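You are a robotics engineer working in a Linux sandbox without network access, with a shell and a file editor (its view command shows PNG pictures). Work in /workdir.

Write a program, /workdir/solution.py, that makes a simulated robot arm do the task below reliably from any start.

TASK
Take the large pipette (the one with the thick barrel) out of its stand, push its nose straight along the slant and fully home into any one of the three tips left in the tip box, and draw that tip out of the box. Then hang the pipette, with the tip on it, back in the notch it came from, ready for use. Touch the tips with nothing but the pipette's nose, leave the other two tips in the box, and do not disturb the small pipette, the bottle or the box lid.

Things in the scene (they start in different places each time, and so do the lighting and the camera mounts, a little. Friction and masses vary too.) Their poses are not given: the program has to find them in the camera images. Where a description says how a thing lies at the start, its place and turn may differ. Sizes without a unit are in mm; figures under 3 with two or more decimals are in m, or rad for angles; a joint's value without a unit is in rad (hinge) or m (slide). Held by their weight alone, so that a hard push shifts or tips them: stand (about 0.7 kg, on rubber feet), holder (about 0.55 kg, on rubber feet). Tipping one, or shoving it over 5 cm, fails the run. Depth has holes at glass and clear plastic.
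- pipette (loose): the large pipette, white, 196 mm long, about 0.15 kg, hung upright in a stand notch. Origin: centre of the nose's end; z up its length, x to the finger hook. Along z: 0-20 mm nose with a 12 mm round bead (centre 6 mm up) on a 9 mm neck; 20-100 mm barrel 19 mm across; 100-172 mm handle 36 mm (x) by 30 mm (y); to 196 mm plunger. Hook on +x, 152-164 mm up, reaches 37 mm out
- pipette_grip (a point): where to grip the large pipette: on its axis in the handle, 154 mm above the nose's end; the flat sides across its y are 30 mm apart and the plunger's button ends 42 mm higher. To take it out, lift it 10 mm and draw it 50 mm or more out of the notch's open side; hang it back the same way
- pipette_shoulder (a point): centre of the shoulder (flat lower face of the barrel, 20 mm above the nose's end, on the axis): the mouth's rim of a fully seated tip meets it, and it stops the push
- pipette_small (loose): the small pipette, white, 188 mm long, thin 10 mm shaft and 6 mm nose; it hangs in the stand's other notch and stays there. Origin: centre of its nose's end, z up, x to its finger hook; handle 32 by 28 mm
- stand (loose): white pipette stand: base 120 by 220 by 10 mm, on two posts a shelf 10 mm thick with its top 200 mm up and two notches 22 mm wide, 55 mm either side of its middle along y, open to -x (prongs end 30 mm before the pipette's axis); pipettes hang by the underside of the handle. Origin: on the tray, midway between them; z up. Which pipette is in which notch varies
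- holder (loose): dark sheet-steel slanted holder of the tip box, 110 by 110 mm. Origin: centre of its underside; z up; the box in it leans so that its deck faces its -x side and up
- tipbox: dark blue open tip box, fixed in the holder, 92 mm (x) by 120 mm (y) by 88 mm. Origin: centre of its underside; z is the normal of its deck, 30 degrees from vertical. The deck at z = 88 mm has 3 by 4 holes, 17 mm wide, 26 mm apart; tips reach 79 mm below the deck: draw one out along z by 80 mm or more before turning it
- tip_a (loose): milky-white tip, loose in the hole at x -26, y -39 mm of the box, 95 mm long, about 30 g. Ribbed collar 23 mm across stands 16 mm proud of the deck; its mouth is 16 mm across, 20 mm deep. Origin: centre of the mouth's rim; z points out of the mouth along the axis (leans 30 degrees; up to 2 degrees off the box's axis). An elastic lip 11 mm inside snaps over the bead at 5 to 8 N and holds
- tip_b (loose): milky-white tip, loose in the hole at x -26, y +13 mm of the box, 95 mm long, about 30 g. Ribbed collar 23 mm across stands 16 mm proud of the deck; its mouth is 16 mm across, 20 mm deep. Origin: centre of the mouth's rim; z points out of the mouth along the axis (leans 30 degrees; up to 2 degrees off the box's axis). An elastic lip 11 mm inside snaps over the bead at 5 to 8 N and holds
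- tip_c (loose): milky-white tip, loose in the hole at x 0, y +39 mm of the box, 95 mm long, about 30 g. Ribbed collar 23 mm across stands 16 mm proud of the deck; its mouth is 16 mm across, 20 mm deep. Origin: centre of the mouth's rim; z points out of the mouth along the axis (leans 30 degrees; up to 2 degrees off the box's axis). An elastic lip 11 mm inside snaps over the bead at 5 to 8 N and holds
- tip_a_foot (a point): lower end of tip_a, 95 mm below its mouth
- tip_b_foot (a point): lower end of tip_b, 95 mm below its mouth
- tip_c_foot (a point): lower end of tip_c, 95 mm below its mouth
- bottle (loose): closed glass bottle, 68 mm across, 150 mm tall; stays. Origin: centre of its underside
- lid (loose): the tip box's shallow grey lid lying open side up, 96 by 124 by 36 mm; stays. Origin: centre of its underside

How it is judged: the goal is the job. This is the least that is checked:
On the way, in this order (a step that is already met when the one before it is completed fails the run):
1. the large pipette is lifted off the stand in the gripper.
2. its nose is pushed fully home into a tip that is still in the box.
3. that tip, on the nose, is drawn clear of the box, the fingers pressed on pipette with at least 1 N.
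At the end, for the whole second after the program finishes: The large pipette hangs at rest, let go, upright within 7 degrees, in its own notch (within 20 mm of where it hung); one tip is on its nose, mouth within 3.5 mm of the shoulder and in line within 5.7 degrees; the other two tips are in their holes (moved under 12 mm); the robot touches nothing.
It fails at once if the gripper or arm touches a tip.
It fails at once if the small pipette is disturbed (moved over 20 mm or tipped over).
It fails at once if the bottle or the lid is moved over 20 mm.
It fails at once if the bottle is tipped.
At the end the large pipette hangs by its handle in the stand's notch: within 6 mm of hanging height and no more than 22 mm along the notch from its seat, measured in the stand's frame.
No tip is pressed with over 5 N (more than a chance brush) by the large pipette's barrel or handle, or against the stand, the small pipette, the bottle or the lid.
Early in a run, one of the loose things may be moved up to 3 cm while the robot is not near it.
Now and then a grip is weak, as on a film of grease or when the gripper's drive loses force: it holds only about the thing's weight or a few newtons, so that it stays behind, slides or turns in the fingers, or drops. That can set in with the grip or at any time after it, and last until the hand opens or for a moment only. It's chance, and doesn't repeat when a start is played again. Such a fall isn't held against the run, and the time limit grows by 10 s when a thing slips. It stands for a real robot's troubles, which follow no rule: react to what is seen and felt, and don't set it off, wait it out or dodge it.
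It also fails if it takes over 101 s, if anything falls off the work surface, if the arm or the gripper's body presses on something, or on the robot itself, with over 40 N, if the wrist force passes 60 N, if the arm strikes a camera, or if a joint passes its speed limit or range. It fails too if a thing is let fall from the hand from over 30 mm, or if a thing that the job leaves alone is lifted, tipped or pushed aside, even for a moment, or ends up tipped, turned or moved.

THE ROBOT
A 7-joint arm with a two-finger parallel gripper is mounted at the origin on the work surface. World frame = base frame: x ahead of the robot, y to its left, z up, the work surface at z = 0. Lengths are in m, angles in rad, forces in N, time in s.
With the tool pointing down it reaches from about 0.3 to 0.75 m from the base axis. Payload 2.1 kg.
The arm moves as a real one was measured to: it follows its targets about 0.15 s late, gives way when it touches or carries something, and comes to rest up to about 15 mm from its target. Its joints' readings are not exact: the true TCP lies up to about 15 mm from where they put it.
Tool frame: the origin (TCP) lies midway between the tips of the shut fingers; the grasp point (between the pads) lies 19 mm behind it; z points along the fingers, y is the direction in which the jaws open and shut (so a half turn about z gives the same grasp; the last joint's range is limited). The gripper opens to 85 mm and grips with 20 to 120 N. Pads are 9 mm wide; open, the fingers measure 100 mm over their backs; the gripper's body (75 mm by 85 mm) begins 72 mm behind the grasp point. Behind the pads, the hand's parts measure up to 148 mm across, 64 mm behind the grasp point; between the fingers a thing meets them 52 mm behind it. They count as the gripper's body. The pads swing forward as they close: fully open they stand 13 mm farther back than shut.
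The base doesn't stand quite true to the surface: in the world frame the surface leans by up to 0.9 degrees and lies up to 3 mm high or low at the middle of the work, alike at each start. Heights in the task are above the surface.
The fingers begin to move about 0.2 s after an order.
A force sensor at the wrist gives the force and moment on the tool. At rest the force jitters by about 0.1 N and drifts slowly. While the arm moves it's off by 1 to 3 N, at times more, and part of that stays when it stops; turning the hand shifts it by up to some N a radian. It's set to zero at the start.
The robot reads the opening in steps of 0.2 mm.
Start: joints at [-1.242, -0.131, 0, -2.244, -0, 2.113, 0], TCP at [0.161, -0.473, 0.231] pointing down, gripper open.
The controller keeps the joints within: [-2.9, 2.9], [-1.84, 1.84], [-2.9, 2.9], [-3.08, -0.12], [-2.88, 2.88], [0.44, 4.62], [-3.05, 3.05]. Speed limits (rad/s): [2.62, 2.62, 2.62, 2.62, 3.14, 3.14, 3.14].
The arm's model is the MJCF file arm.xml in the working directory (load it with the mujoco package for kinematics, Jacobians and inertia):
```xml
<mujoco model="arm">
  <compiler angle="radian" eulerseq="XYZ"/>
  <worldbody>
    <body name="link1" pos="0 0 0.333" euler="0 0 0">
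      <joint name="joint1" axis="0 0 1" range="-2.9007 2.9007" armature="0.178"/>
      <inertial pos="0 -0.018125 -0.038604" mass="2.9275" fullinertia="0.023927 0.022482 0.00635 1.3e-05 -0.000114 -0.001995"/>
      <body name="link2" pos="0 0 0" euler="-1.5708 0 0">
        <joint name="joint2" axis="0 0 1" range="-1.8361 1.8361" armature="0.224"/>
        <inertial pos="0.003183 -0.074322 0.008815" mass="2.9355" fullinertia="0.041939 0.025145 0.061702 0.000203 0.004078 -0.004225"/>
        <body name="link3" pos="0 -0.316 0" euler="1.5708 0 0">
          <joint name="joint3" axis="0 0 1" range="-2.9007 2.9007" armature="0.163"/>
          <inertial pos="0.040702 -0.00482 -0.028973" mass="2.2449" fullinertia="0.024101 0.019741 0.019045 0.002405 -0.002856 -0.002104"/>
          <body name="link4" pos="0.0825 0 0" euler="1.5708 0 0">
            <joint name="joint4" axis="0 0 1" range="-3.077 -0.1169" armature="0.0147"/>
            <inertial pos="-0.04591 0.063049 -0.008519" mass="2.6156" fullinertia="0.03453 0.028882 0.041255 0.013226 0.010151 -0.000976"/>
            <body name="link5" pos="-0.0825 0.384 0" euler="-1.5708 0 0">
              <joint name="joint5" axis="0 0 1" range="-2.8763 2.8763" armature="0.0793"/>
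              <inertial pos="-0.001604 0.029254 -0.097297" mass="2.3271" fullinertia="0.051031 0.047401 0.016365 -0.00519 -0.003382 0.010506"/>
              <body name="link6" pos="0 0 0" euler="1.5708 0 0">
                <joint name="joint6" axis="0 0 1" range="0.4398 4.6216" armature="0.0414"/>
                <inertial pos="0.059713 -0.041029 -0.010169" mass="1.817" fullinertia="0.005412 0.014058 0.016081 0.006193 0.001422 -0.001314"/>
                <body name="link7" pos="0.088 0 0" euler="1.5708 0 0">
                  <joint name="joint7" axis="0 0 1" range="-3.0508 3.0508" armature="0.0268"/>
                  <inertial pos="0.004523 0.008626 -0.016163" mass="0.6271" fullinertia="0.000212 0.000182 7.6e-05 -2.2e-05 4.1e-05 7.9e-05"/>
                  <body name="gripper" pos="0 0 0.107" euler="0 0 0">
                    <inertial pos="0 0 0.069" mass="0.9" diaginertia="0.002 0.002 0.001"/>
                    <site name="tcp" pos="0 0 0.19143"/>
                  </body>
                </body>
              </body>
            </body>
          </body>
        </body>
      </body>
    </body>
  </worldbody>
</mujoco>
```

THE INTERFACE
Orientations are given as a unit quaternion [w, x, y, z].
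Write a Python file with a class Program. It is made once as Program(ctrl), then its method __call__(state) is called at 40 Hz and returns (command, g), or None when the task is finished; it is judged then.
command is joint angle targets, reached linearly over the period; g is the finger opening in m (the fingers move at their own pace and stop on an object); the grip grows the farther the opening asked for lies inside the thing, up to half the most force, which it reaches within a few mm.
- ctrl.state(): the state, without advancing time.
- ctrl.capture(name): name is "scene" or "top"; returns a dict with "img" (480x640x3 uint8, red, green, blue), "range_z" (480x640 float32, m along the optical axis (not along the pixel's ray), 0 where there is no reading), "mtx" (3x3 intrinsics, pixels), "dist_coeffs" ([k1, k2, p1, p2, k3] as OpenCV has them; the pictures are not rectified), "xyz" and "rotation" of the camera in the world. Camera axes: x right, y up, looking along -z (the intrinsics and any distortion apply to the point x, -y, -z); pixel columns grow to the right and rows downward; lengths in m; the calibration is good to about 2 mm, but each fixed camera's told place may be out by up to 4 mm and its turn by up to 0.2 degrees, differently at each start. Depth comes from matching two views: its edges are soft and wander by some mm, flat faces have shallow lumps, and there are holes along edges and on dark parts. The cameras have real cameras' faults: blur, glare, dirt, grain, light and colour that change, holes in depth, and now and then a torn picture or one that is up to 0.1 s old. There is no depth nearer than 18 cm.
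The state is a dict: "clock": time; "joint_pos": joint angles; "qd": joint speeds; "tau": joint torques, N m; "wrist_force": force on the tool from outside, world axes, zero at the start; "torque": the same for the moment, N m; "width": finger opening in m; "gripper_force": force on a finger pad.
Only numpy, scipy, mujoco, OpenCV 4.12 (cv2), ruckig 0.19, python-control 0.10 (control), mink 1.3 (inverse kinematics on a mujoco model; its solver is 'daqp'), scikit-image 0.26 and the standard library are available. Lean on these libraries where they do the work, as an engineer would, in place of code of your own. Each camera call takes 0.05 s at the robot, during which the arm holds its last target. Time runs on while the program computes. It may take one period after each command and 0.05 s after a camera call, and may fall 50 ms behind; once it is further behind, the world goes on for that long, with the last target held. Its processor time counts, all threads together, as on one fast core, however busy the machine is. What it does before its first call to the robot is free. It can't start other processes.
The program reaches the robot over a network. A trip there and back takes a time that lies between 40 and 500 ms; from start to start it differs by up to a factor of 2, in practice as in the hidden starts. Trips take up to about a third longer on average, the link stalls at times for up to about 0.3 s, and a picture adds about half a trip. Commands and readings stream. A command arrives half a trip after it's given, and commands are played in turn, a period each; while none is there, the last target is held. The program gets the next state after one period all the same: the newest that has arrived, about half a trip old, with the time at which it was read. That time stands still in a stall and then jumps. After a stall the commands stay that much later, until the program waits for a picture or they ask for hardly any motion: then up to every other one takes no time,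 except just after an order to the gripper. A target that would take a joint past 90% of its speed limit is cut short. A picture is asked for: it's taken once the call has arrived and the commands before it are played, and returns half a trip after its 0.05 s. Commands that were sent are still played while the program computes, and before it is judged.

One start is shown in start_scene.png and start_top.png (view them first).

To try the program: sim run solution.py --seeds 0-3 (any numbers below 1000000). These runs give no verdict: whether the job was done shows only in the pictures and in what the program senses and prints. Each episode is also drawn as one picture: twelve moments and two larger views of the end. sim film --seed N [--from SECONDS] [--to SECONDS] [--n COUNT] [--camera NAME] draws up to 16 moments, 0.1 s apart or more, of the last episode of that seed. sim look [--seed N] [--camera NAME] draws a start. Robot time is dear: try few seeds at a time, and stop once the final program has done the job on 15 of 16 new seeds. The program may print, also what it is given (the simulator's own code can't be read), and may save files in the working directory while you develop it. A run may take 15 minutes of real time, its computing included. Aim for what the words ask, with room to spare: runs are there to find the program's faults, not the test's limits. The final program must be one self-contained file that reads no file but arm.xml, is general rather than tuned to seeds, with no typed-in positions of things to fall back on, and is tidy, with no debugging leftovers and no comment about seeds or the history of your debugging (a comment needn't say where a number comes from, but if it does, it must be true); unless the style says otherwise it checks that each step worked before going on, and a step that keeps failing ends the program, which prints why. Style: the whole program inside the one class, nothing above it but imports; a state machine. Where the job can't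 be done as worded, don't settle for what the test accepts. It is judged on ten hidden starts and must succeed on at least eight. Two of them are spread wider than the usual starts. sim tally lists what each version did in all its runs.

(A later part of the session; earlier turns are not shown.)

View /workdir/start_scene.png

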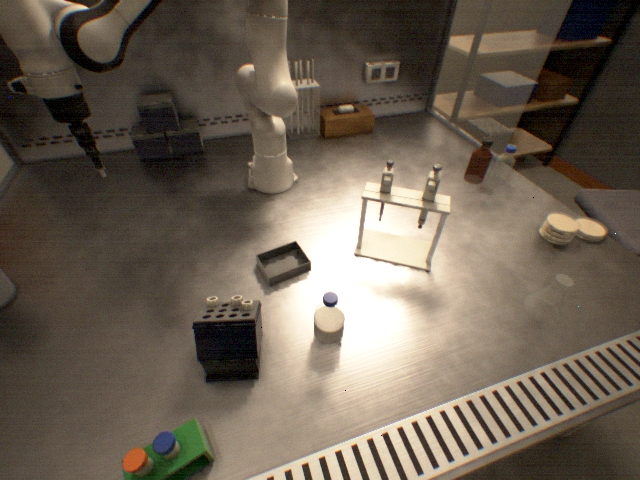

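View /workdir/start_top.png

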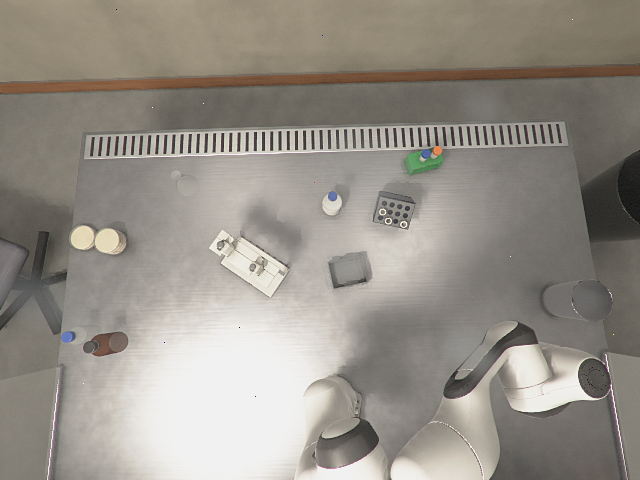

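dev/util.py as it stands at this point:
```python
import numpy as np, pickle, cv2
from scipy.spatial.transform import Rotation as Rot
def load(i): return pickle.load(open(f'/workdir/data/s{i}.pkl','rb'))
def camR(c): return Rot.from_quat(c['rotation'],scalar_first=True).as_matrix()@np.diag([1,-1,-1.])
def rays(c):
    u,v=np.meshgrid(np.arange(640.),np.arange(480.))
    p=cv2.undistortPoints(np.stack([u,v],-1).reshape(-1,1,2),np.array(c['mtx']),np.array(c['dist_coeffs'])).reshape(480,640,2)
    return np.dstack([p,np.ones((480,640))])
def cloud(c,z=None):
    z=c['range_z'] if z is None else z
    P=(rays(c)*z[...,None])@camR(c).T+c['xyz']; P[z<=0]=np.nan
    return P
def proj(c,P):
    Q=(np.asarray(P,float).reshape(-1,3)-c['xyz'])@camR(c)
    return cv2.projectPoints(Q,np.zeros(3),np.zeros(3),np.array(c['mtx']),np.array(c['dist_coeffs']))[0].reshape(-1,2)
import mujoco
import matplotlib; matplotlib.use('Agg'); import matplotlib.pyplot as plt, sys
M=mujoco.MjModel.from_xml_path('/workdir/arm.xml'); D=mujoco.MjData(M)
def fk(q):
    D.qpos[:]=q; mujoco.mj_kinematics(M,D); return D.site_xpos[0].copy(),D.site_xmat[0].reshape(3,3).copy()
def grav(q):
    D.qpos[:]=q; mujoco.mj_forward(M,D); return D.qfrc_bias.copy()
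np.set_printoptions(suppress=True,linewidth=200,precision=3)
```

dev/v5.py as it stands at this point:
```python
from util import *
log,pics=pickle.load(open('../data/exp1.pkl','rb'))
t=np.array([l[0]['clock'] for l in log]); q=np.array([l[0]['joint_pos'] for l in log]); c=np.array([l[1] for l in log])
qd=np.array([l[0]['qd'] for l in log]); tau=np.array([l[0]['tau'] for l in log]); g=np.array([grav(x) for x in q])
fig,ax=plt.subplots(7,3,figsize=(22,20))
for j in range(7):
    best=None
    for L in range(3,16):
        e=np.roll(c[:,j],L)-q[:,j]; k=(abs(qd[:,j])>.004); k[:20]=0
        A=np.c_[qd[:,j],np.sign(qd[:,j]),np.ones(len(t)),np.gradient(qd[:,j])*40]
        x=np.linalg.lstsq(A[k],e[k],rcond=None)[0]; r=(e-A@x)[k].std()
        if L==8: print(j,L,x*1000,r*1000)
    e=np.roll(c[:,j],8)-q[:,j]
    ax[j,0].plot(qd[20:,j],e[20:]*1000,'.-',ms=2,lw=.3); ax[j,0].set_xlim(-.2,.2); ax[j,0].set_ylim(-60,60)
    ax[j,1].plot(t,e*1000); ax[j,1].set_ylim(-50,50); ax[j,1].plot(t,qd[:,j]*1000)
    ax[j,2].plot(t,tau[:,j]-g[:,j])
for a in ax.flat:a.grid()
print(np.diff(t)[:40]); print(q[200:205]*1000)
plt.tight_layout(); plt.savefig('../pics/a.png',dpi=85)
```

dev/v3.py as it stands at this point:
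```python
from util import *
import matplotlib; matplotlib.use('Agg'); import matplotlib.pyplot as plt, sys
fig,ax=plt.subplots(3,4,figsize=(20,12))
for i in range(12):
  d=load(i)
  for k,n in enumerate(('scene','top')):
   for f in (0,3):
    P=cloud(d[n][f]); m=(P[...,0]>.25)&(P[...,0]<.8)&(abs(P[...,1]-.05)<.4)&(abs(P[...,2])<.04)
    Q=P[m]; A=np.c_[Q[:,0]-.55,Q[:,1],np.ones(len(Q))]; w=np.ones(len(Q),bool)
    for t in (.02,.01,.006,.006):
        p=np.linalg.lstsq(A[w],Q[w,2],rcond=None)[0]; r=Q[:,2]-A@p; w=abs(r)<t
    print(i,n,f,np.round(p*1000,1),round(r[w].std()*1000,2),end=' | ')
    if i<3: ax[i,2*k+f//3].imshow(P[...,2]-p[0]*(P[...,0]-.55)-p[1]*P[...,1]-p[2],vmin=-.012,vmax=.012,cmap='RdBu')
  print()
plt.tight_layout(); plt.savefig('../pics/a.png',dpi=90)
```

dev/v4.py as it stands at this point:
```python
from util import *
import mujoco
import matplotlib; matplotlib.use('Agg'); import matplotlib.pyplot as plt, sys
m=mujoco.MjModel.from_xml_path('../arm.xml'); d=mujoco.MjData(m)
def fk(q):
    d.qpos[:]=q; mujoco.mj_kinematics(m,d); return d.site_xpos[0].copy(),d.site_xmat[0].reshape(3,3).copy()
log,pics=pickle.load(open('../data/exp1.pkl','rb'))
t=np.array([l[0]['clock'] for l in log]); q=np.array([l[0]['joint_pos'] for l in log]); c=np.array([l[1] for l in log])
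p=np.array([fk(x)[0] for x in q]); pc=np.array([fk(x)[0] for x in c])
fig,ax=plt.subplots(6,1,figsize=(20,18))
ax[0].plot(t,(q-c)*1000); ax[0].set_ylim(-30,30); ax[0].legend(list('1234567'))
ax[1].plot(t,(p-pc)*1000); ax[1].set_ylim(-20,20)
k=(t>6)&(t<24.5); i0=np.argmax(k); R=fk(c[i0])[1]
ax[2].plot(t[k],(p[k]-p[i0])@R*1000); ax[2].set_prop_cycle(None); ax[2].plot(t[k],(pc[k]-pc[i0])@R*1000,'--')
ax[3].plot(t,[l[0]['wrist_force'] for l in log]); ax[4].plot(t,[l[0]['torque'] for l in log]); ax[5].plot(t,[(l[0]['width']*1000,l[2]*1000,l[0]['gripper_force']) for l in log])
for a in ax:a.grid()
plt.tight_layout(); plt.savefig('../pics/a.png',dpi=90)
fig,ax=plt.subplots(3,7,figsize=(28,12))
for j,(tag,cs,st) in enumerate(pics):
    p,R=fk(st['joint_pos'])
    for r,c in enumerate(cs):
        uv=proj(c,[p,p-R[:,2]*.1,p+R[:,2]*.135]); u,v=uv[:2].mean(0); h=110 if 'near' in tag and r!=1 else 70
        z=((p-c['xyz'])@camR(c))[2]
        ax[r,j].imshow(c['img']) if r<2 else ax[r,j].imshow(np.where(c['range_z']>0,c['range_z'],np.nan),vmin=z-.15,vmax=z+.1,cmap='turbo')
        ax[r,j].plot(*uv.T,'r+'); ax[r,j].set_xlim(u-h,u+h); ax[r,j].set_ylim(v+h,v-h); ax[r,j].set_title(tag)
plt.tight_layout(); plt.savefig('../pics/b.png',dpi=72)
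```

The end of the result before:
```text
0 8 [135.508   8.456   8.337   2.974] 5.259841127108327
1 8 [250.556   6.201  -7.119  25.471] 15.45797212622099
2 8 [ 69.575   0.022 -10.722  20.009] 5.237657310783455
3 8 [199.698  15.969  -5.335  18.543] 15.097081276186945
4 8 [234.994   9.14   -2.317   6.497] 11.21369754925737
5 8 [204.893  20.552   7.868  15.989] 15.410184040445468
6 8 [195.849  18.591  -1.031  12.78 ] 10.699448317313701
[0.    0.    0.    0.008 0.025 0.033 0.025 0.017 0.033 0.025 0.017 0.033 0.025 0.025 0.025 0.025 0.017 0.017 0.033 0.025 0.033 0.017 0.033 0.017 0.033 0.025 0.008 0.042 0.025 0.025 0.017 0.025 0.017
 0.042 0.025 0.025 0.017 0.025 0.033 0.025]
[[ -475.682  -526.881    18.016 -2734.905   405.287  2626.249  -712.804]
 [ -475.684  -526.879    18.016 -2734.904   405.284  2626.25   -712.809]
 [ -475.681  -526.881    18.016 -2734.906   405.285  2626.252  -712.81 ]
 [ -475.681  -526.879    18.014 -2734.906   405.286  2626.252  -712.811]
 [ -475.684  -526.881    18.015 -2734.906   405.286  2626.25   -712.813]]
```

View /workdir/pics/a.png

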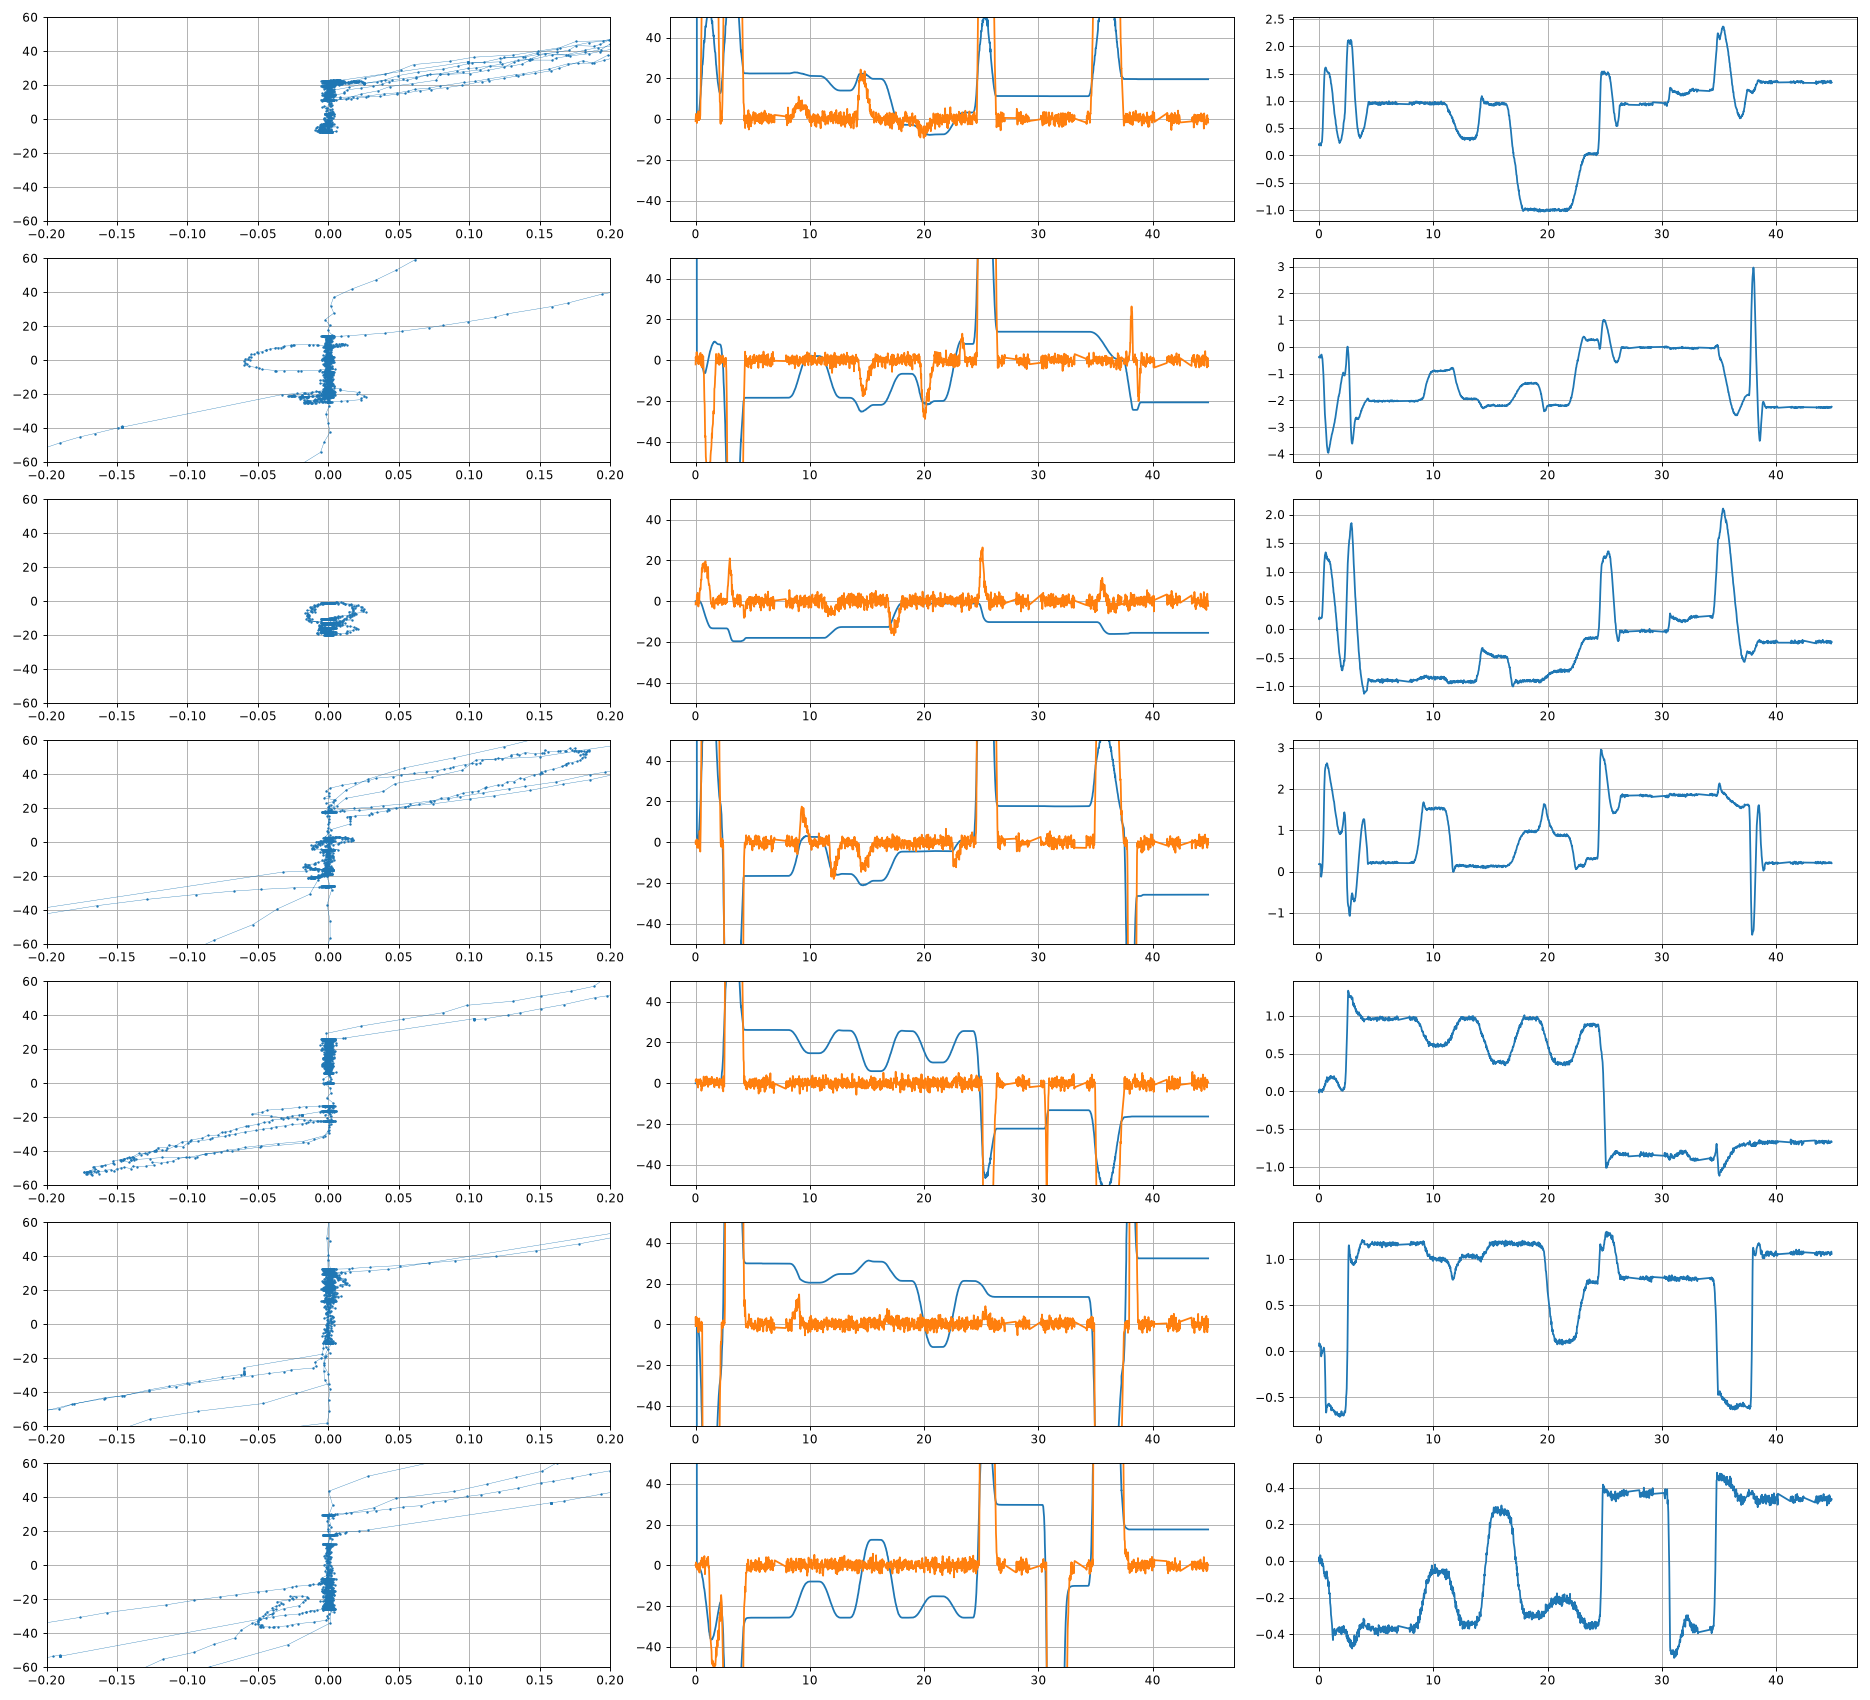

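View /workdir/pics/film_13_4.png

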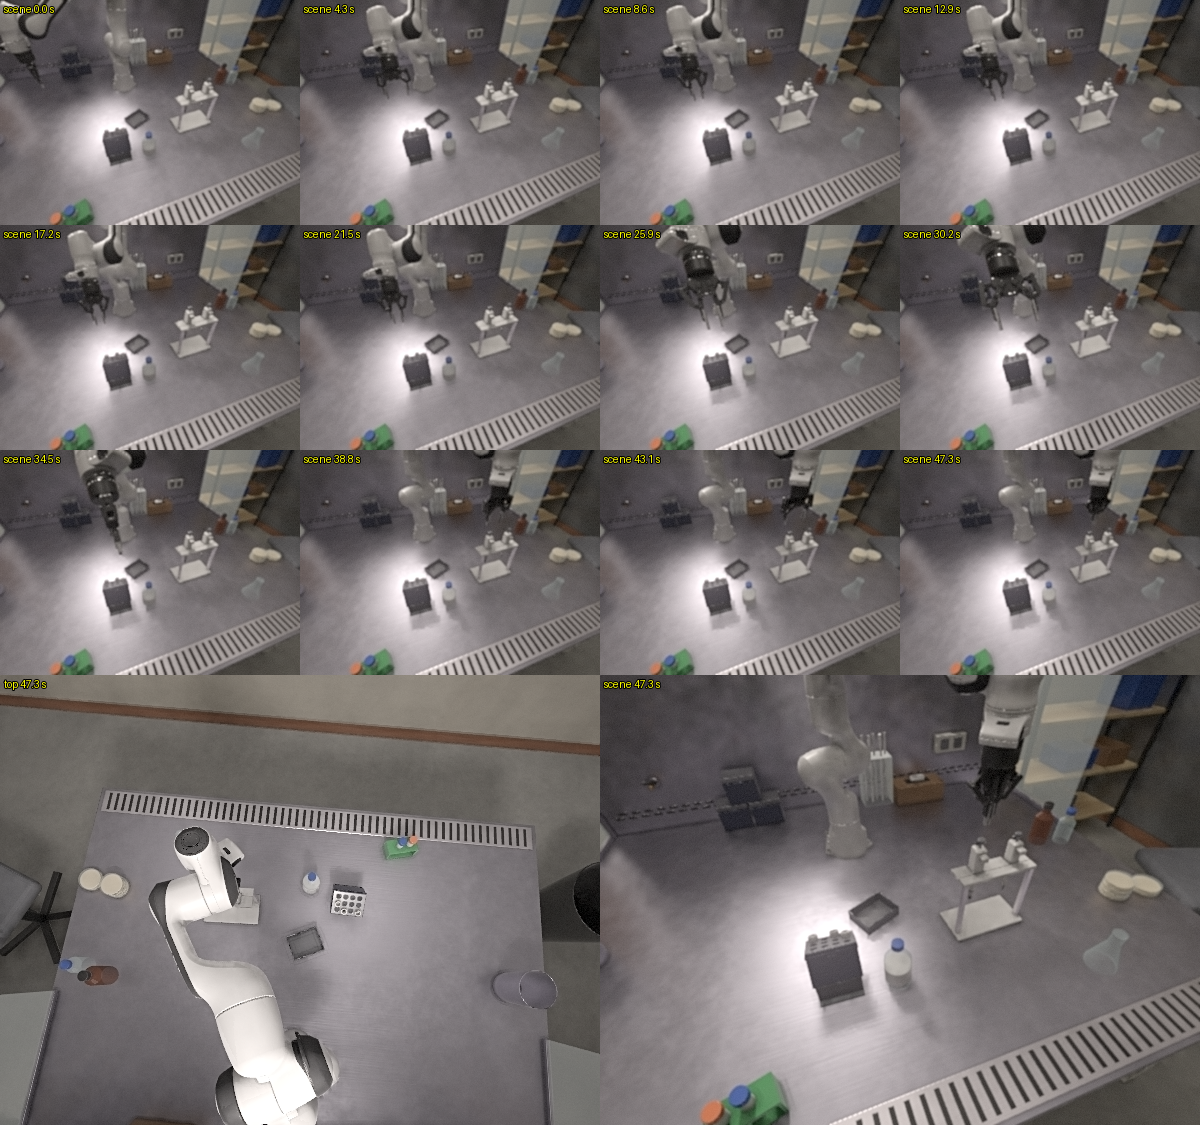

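```bash
cd /workdir/dev; cat > ident.py <<'E'
from util import *
log,pics=pickle.load(open('../data/exp1.pkl','rb'))
t=np.array([l[0]['clock'] for l in log]); q=np.array([l[0]['joint_pos'] for l in log]); c=np.array([l[1] for l in log])
qd=np.array([l[0]['qd'] for l in log]); tau=np.array([l[0]['tau'] for l in log]); g=np.array([grav(x) for x in q])
def jac(q,off):
    D.qpos[:]=q; mujoco.mj_forward(M,D); J=np.zeros((6,7)); mujoco.mj_jac(M,D,J[:3],J[3:],D.site_xpos[0]-off*D.site_xmat[0].reshape(3,3)[:,2],M.nbody-1); return J
for off in (0,.1,.15,.19143,.22):
  Js=np.array([jac(x,off) for x in q])
  for L in (7,8,9):
    e=np.roll(c,L,0)-q; k=np.where((abs(qd).max(1)<.04)&(abs(np.roll(c,12,0)-c).max(1)<.02))[0]; k=k[k>20]
    A=[]
    for i in k:
        J=Js[i]; A.append(np.c_[np.diag(e[i]),J[:3].T@J[:3]@e[i],J[3:].T@J[3:]@e[i],np.eye(7),-qd[i],-J[:3].T@J[:3]@qd[i],J[2]])
    A=np.vstack(A); b=(tau-g)[k].ravel(); x=np.linalg.lstsq(A,b,rcond=None)[0]; print(off,L,x,(b-A@x).std().round(4))
fig,ax=plt.subplots(2,4,figsize=(20,10))
from scipy.signal import savgol_filter
qdd=savgol_filter(qd,9,2,deriv=1,delta=.025,axis=0); f=[]
for i in range(len(t)):
    D.qpos[:]=q[i]; D.qvel[:]=qd[i]; D.qacc[:]=qdd[i]; mujoco.mj_inverse(M,D); f.append(tau[i]-D.qfrc_inverse)
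f=np.array(f)
for j in range(7): ax.flat[j].scatter(qd[:,j],f[:,j],c=t,s=4); ax.flat[j].set_xscale('symlog',linthresh=.03); ax.flat[j].grid()
plt.tight_layout(); plt.savefig('../pics/a.png',dpi=80)
E
python ident.py
```

View /workdir/pics/a.png

```text
0 7 [ 74.681  68.923   2.641  40.529  38.145  24.077  13.691 -54.772   3.715  -0.447  -0.278  -0.535   0.522  -0.044   0.237   0.015   7.599 -78.475   1.037] 0.2242
0 8 [ 74.924  69.183   2.55   40.523  38.133  24.137  13.672 -56.587   3.797  -0.451  -0.263  -0.536   0.512  -0.044   0.232   0.015   6.91  -78.53    1.063] 0.2236
0 9 [ 75.163  69.408   2.445  40.525  38.116  24.178  13.647 -58.662   3.892  -0.455  -0.249  -0.536   0.504  -0.045   0.227   0.015   6.174 -78.547   1.087] 0.2232
0.1 7 [ 61.022  63.777  20.011  29.075  39.529  29.372  15.41  219.298  -2.138  -0.23   -0.184  -0.322   0.159  -0.026   0.133   0.036   8.222 -41.534   0.777] 0.2154
0.1 8 [ 60.946  63.916  20.339  28.846  39.491  29.503  15.393 225.019  -2.045  -0.229  -0.162  -0.316   0.136  -0.026   0.123   0.036   7.543 -43.244   0.794] 0.2148
0.1 9 [ 60.892  64.046  20.612  28.638  39.448  29.609  15.371 229.874  -1.945  -0.227  -0.142  -0.311   0.115  -0.026   0.113   0.036   6.812 -45.271   0.81 ] 0.2145
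0.15 7 [ 43.422  44.148  43.777  19.524  38.713  32.482  14.295 614.181   1.662   0.075  -0.144   0.028  -0.039  -0.028   0.011   0.023   7.973  38.487   0.143] 0.1548
0.15 8 [ 42.387  43.236  45.415  18.794  38.554  32.709  14.16  642.896   2.149   0.094  -0.112   0.055  -0.083  -0.028  -0.011   0.021   7.316  36.79    0.124] 0.1507
0.15 9 [ 41.348  42.313  47.019  18.059  38.389  32.917  14.019 671.298   2.642   0.113  -0.08    0.081  -0.126  -0.028  -0.033   0.02    6.604  34.2     0.105] 0.1472
0.19143 7 [ 39.982  28.189  49.414  24.101  35.502  28.052  11.946 714.469   9.656   0.154  -0.392   0.156   0.34   -0.037   0.071  -0.006   6.925  62.265  -0.62 ] 0.084
0.19143 8 [ 39.168  26.911  50.808  23.8    35.203  27.982  11.701 739.728  10.492   0.171  -0.372   0.182   0.316  -0.037   0.053  -0.009   6.292  58.474  -0.66 ] 0.0749
0.19143 9 [ 38.376  25.663  52.126  23.503  34.906  27.894  11.456 763.944  11.314   0.187  -0.351   0.206   0.293  -0.038   0.037  -0.011   5.612  53.647  -0.7  ] 0.0666
0.22 7 [ 44.496  25.387  43.964  30.857  33.519  23.777  11.025 625.848  12.782   0.088  -0.592   0.107   0.684  -0.041   0.159  -0.017   6.209  43.582  -0.94 ] 0.0727
0.22 8 [ 44.161  24.506  44.717  30.875  33.237  23.589  10.806 640.146  13.519   0.096  -0.578   0.123   0.673  -0.041   0.148  -0.019   5.601  38.324  -0.971] 0.0659
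0.22 9 [ 43.852  23.68   45.389  30.886  32.966  23.396  10.593 653.231  14.223   0.104  -0.565   0.137   0.662  -0.041   0.137  -0.022   4.949  32.27   -1.001] 0.0605
```

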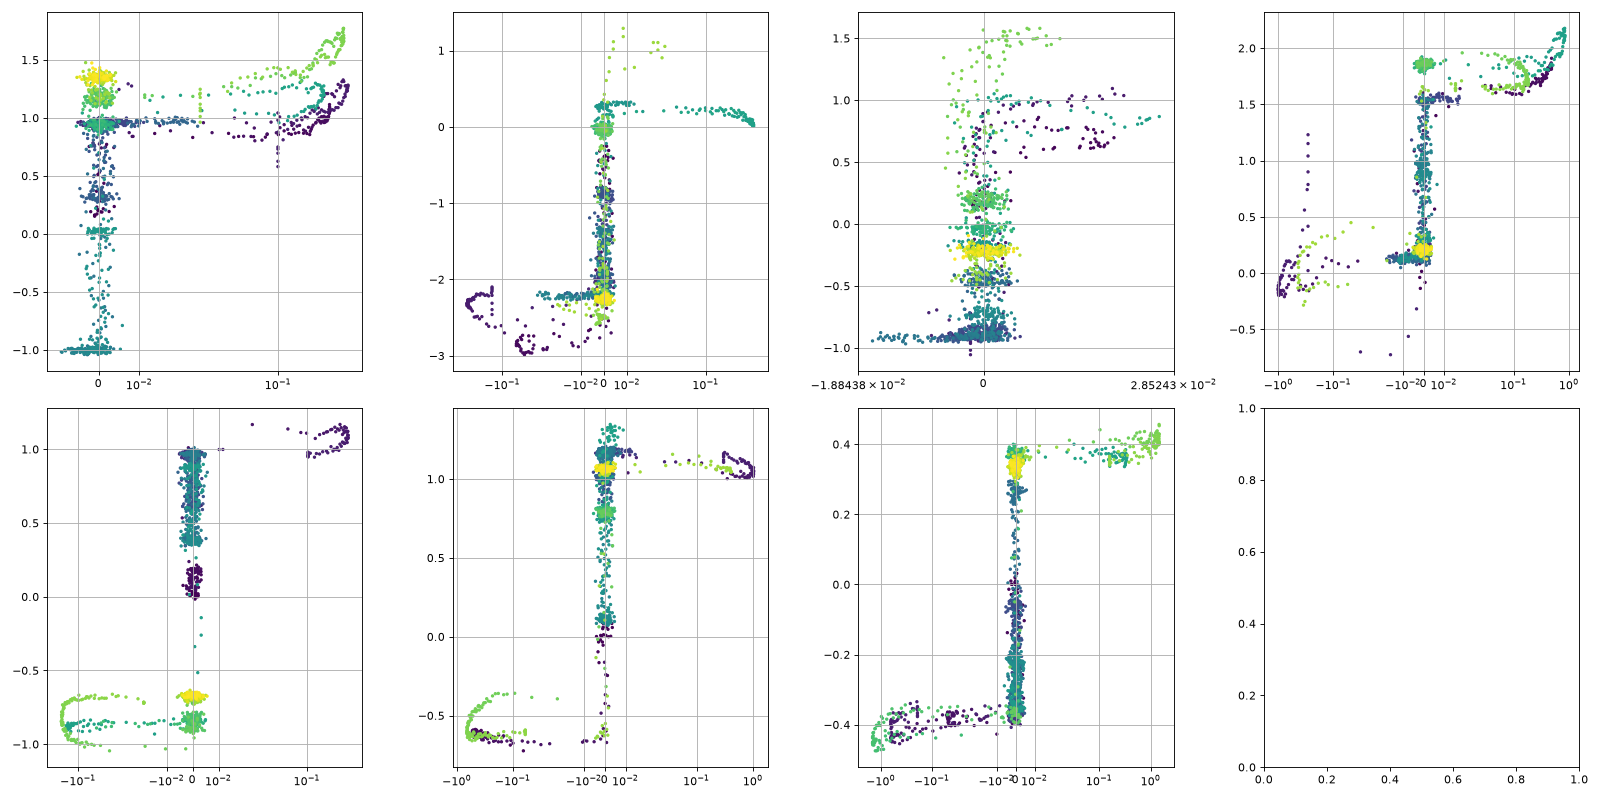

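```bash
cd /workdir/dev; python -c "
import mujoco; print(mujoco.__version__, mujoco.mj_multiRay.__doc__)"; cat > v6.py <<'E'
from util import *
log,pics=pickle.load(open('../data/exp1.pkl','rb'))
fig,ax=plt.subplots(3,6,figsize=(24,18))
for j,(tag,cs,st) in enumerate(pics[:6]):
    p,R=fk(st['joint_pos'])
    L=np.vstack([(cloud(c).reshape(-1,3)-p)@R*1000 for c in cs[::2]]); L=L[(abs(L[:,0])<70)&(abs(L[:,1])<90)&(L[:,2]>-230)&(L[:,2]<15)]
    ax[0,j].scatter(L[:,1],L[:,2],c=L[:,0],s=3,cmap='turbo',vmin=-20,vmax=50); ax[1,j].scatter(L[:,0],L[:,2],c=L[:,1],s=3,cmap='turbo'); ax[0,j].set_title(tag)
    a,z=np.meshgrid(np.arange(-80,80,.5),np.arange(-230,15,.5)); Q=np.stack([0*a+8,a,z] if tag!='nearside' else [a,0*a+np.median(L[:,1]),z],-1).reshape(-1,3)/1000@R.T+p
    uv=proj(cs[0],Q).reshape(*a.shape,2).astype('f'); im=cv2.remap((cs[0]['img']/510+cs[2]['img']/510),uv,None,cv2.INTER_CUBIC).clip(0,1)**.5
    ax[2,j].imshow(im,origin='lower',extent=(-80,80,-230,15))
for a in ax[:2].flat:a.grid();a.set_aspect(1)
plt.tight_layout(); plt.savefig('../pics/b.png',dpi=80)
E
python v6.py
```

View /workdir/pics/b.png

```text
3.10.0 mj_multiRay(m: mujoco._structs.MjModel, d: mujoco._structs.MjData, pnt: typing.Annotated[numpy.typing.NDArray[numpy.float64], "[3, 1]"], vec: typing.Annotated[numpy.typing.NDArray[numpy.float64], "[m, 1]"], geomgroup: typing.Annotated[numpy.typing.NDArray[numpy.uint8], "[6, 1]"] | None, flg_static: bool, bodyexclude: typing.SupportsInt | typing.SupportsIndex, geomid: typing.Annotated[numpy.typing.NDArray[numpy.int32], "[m, 1]", "flags.writeable"], dist: typing.Annotated[numpy.typing.NDArray[numpy.float64], "[m, 1]", "flags.writeable"], normal: typing.Annotated[numpy.typing.NDArray[numpy.float64], "[m, 1]", "flags.writeable"] | None, nray: typing.SupportsInt | typing.SupportsIndex, cutoff: typing.SupportsFloat | typing.SupportsIndex) -> None

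Intersect multiple rays emanating from a single point, compute normals if given. Similar semantics to mj_ray, but vec, normal and dist are arrays. Geoms further than cutoff are ignored.
```

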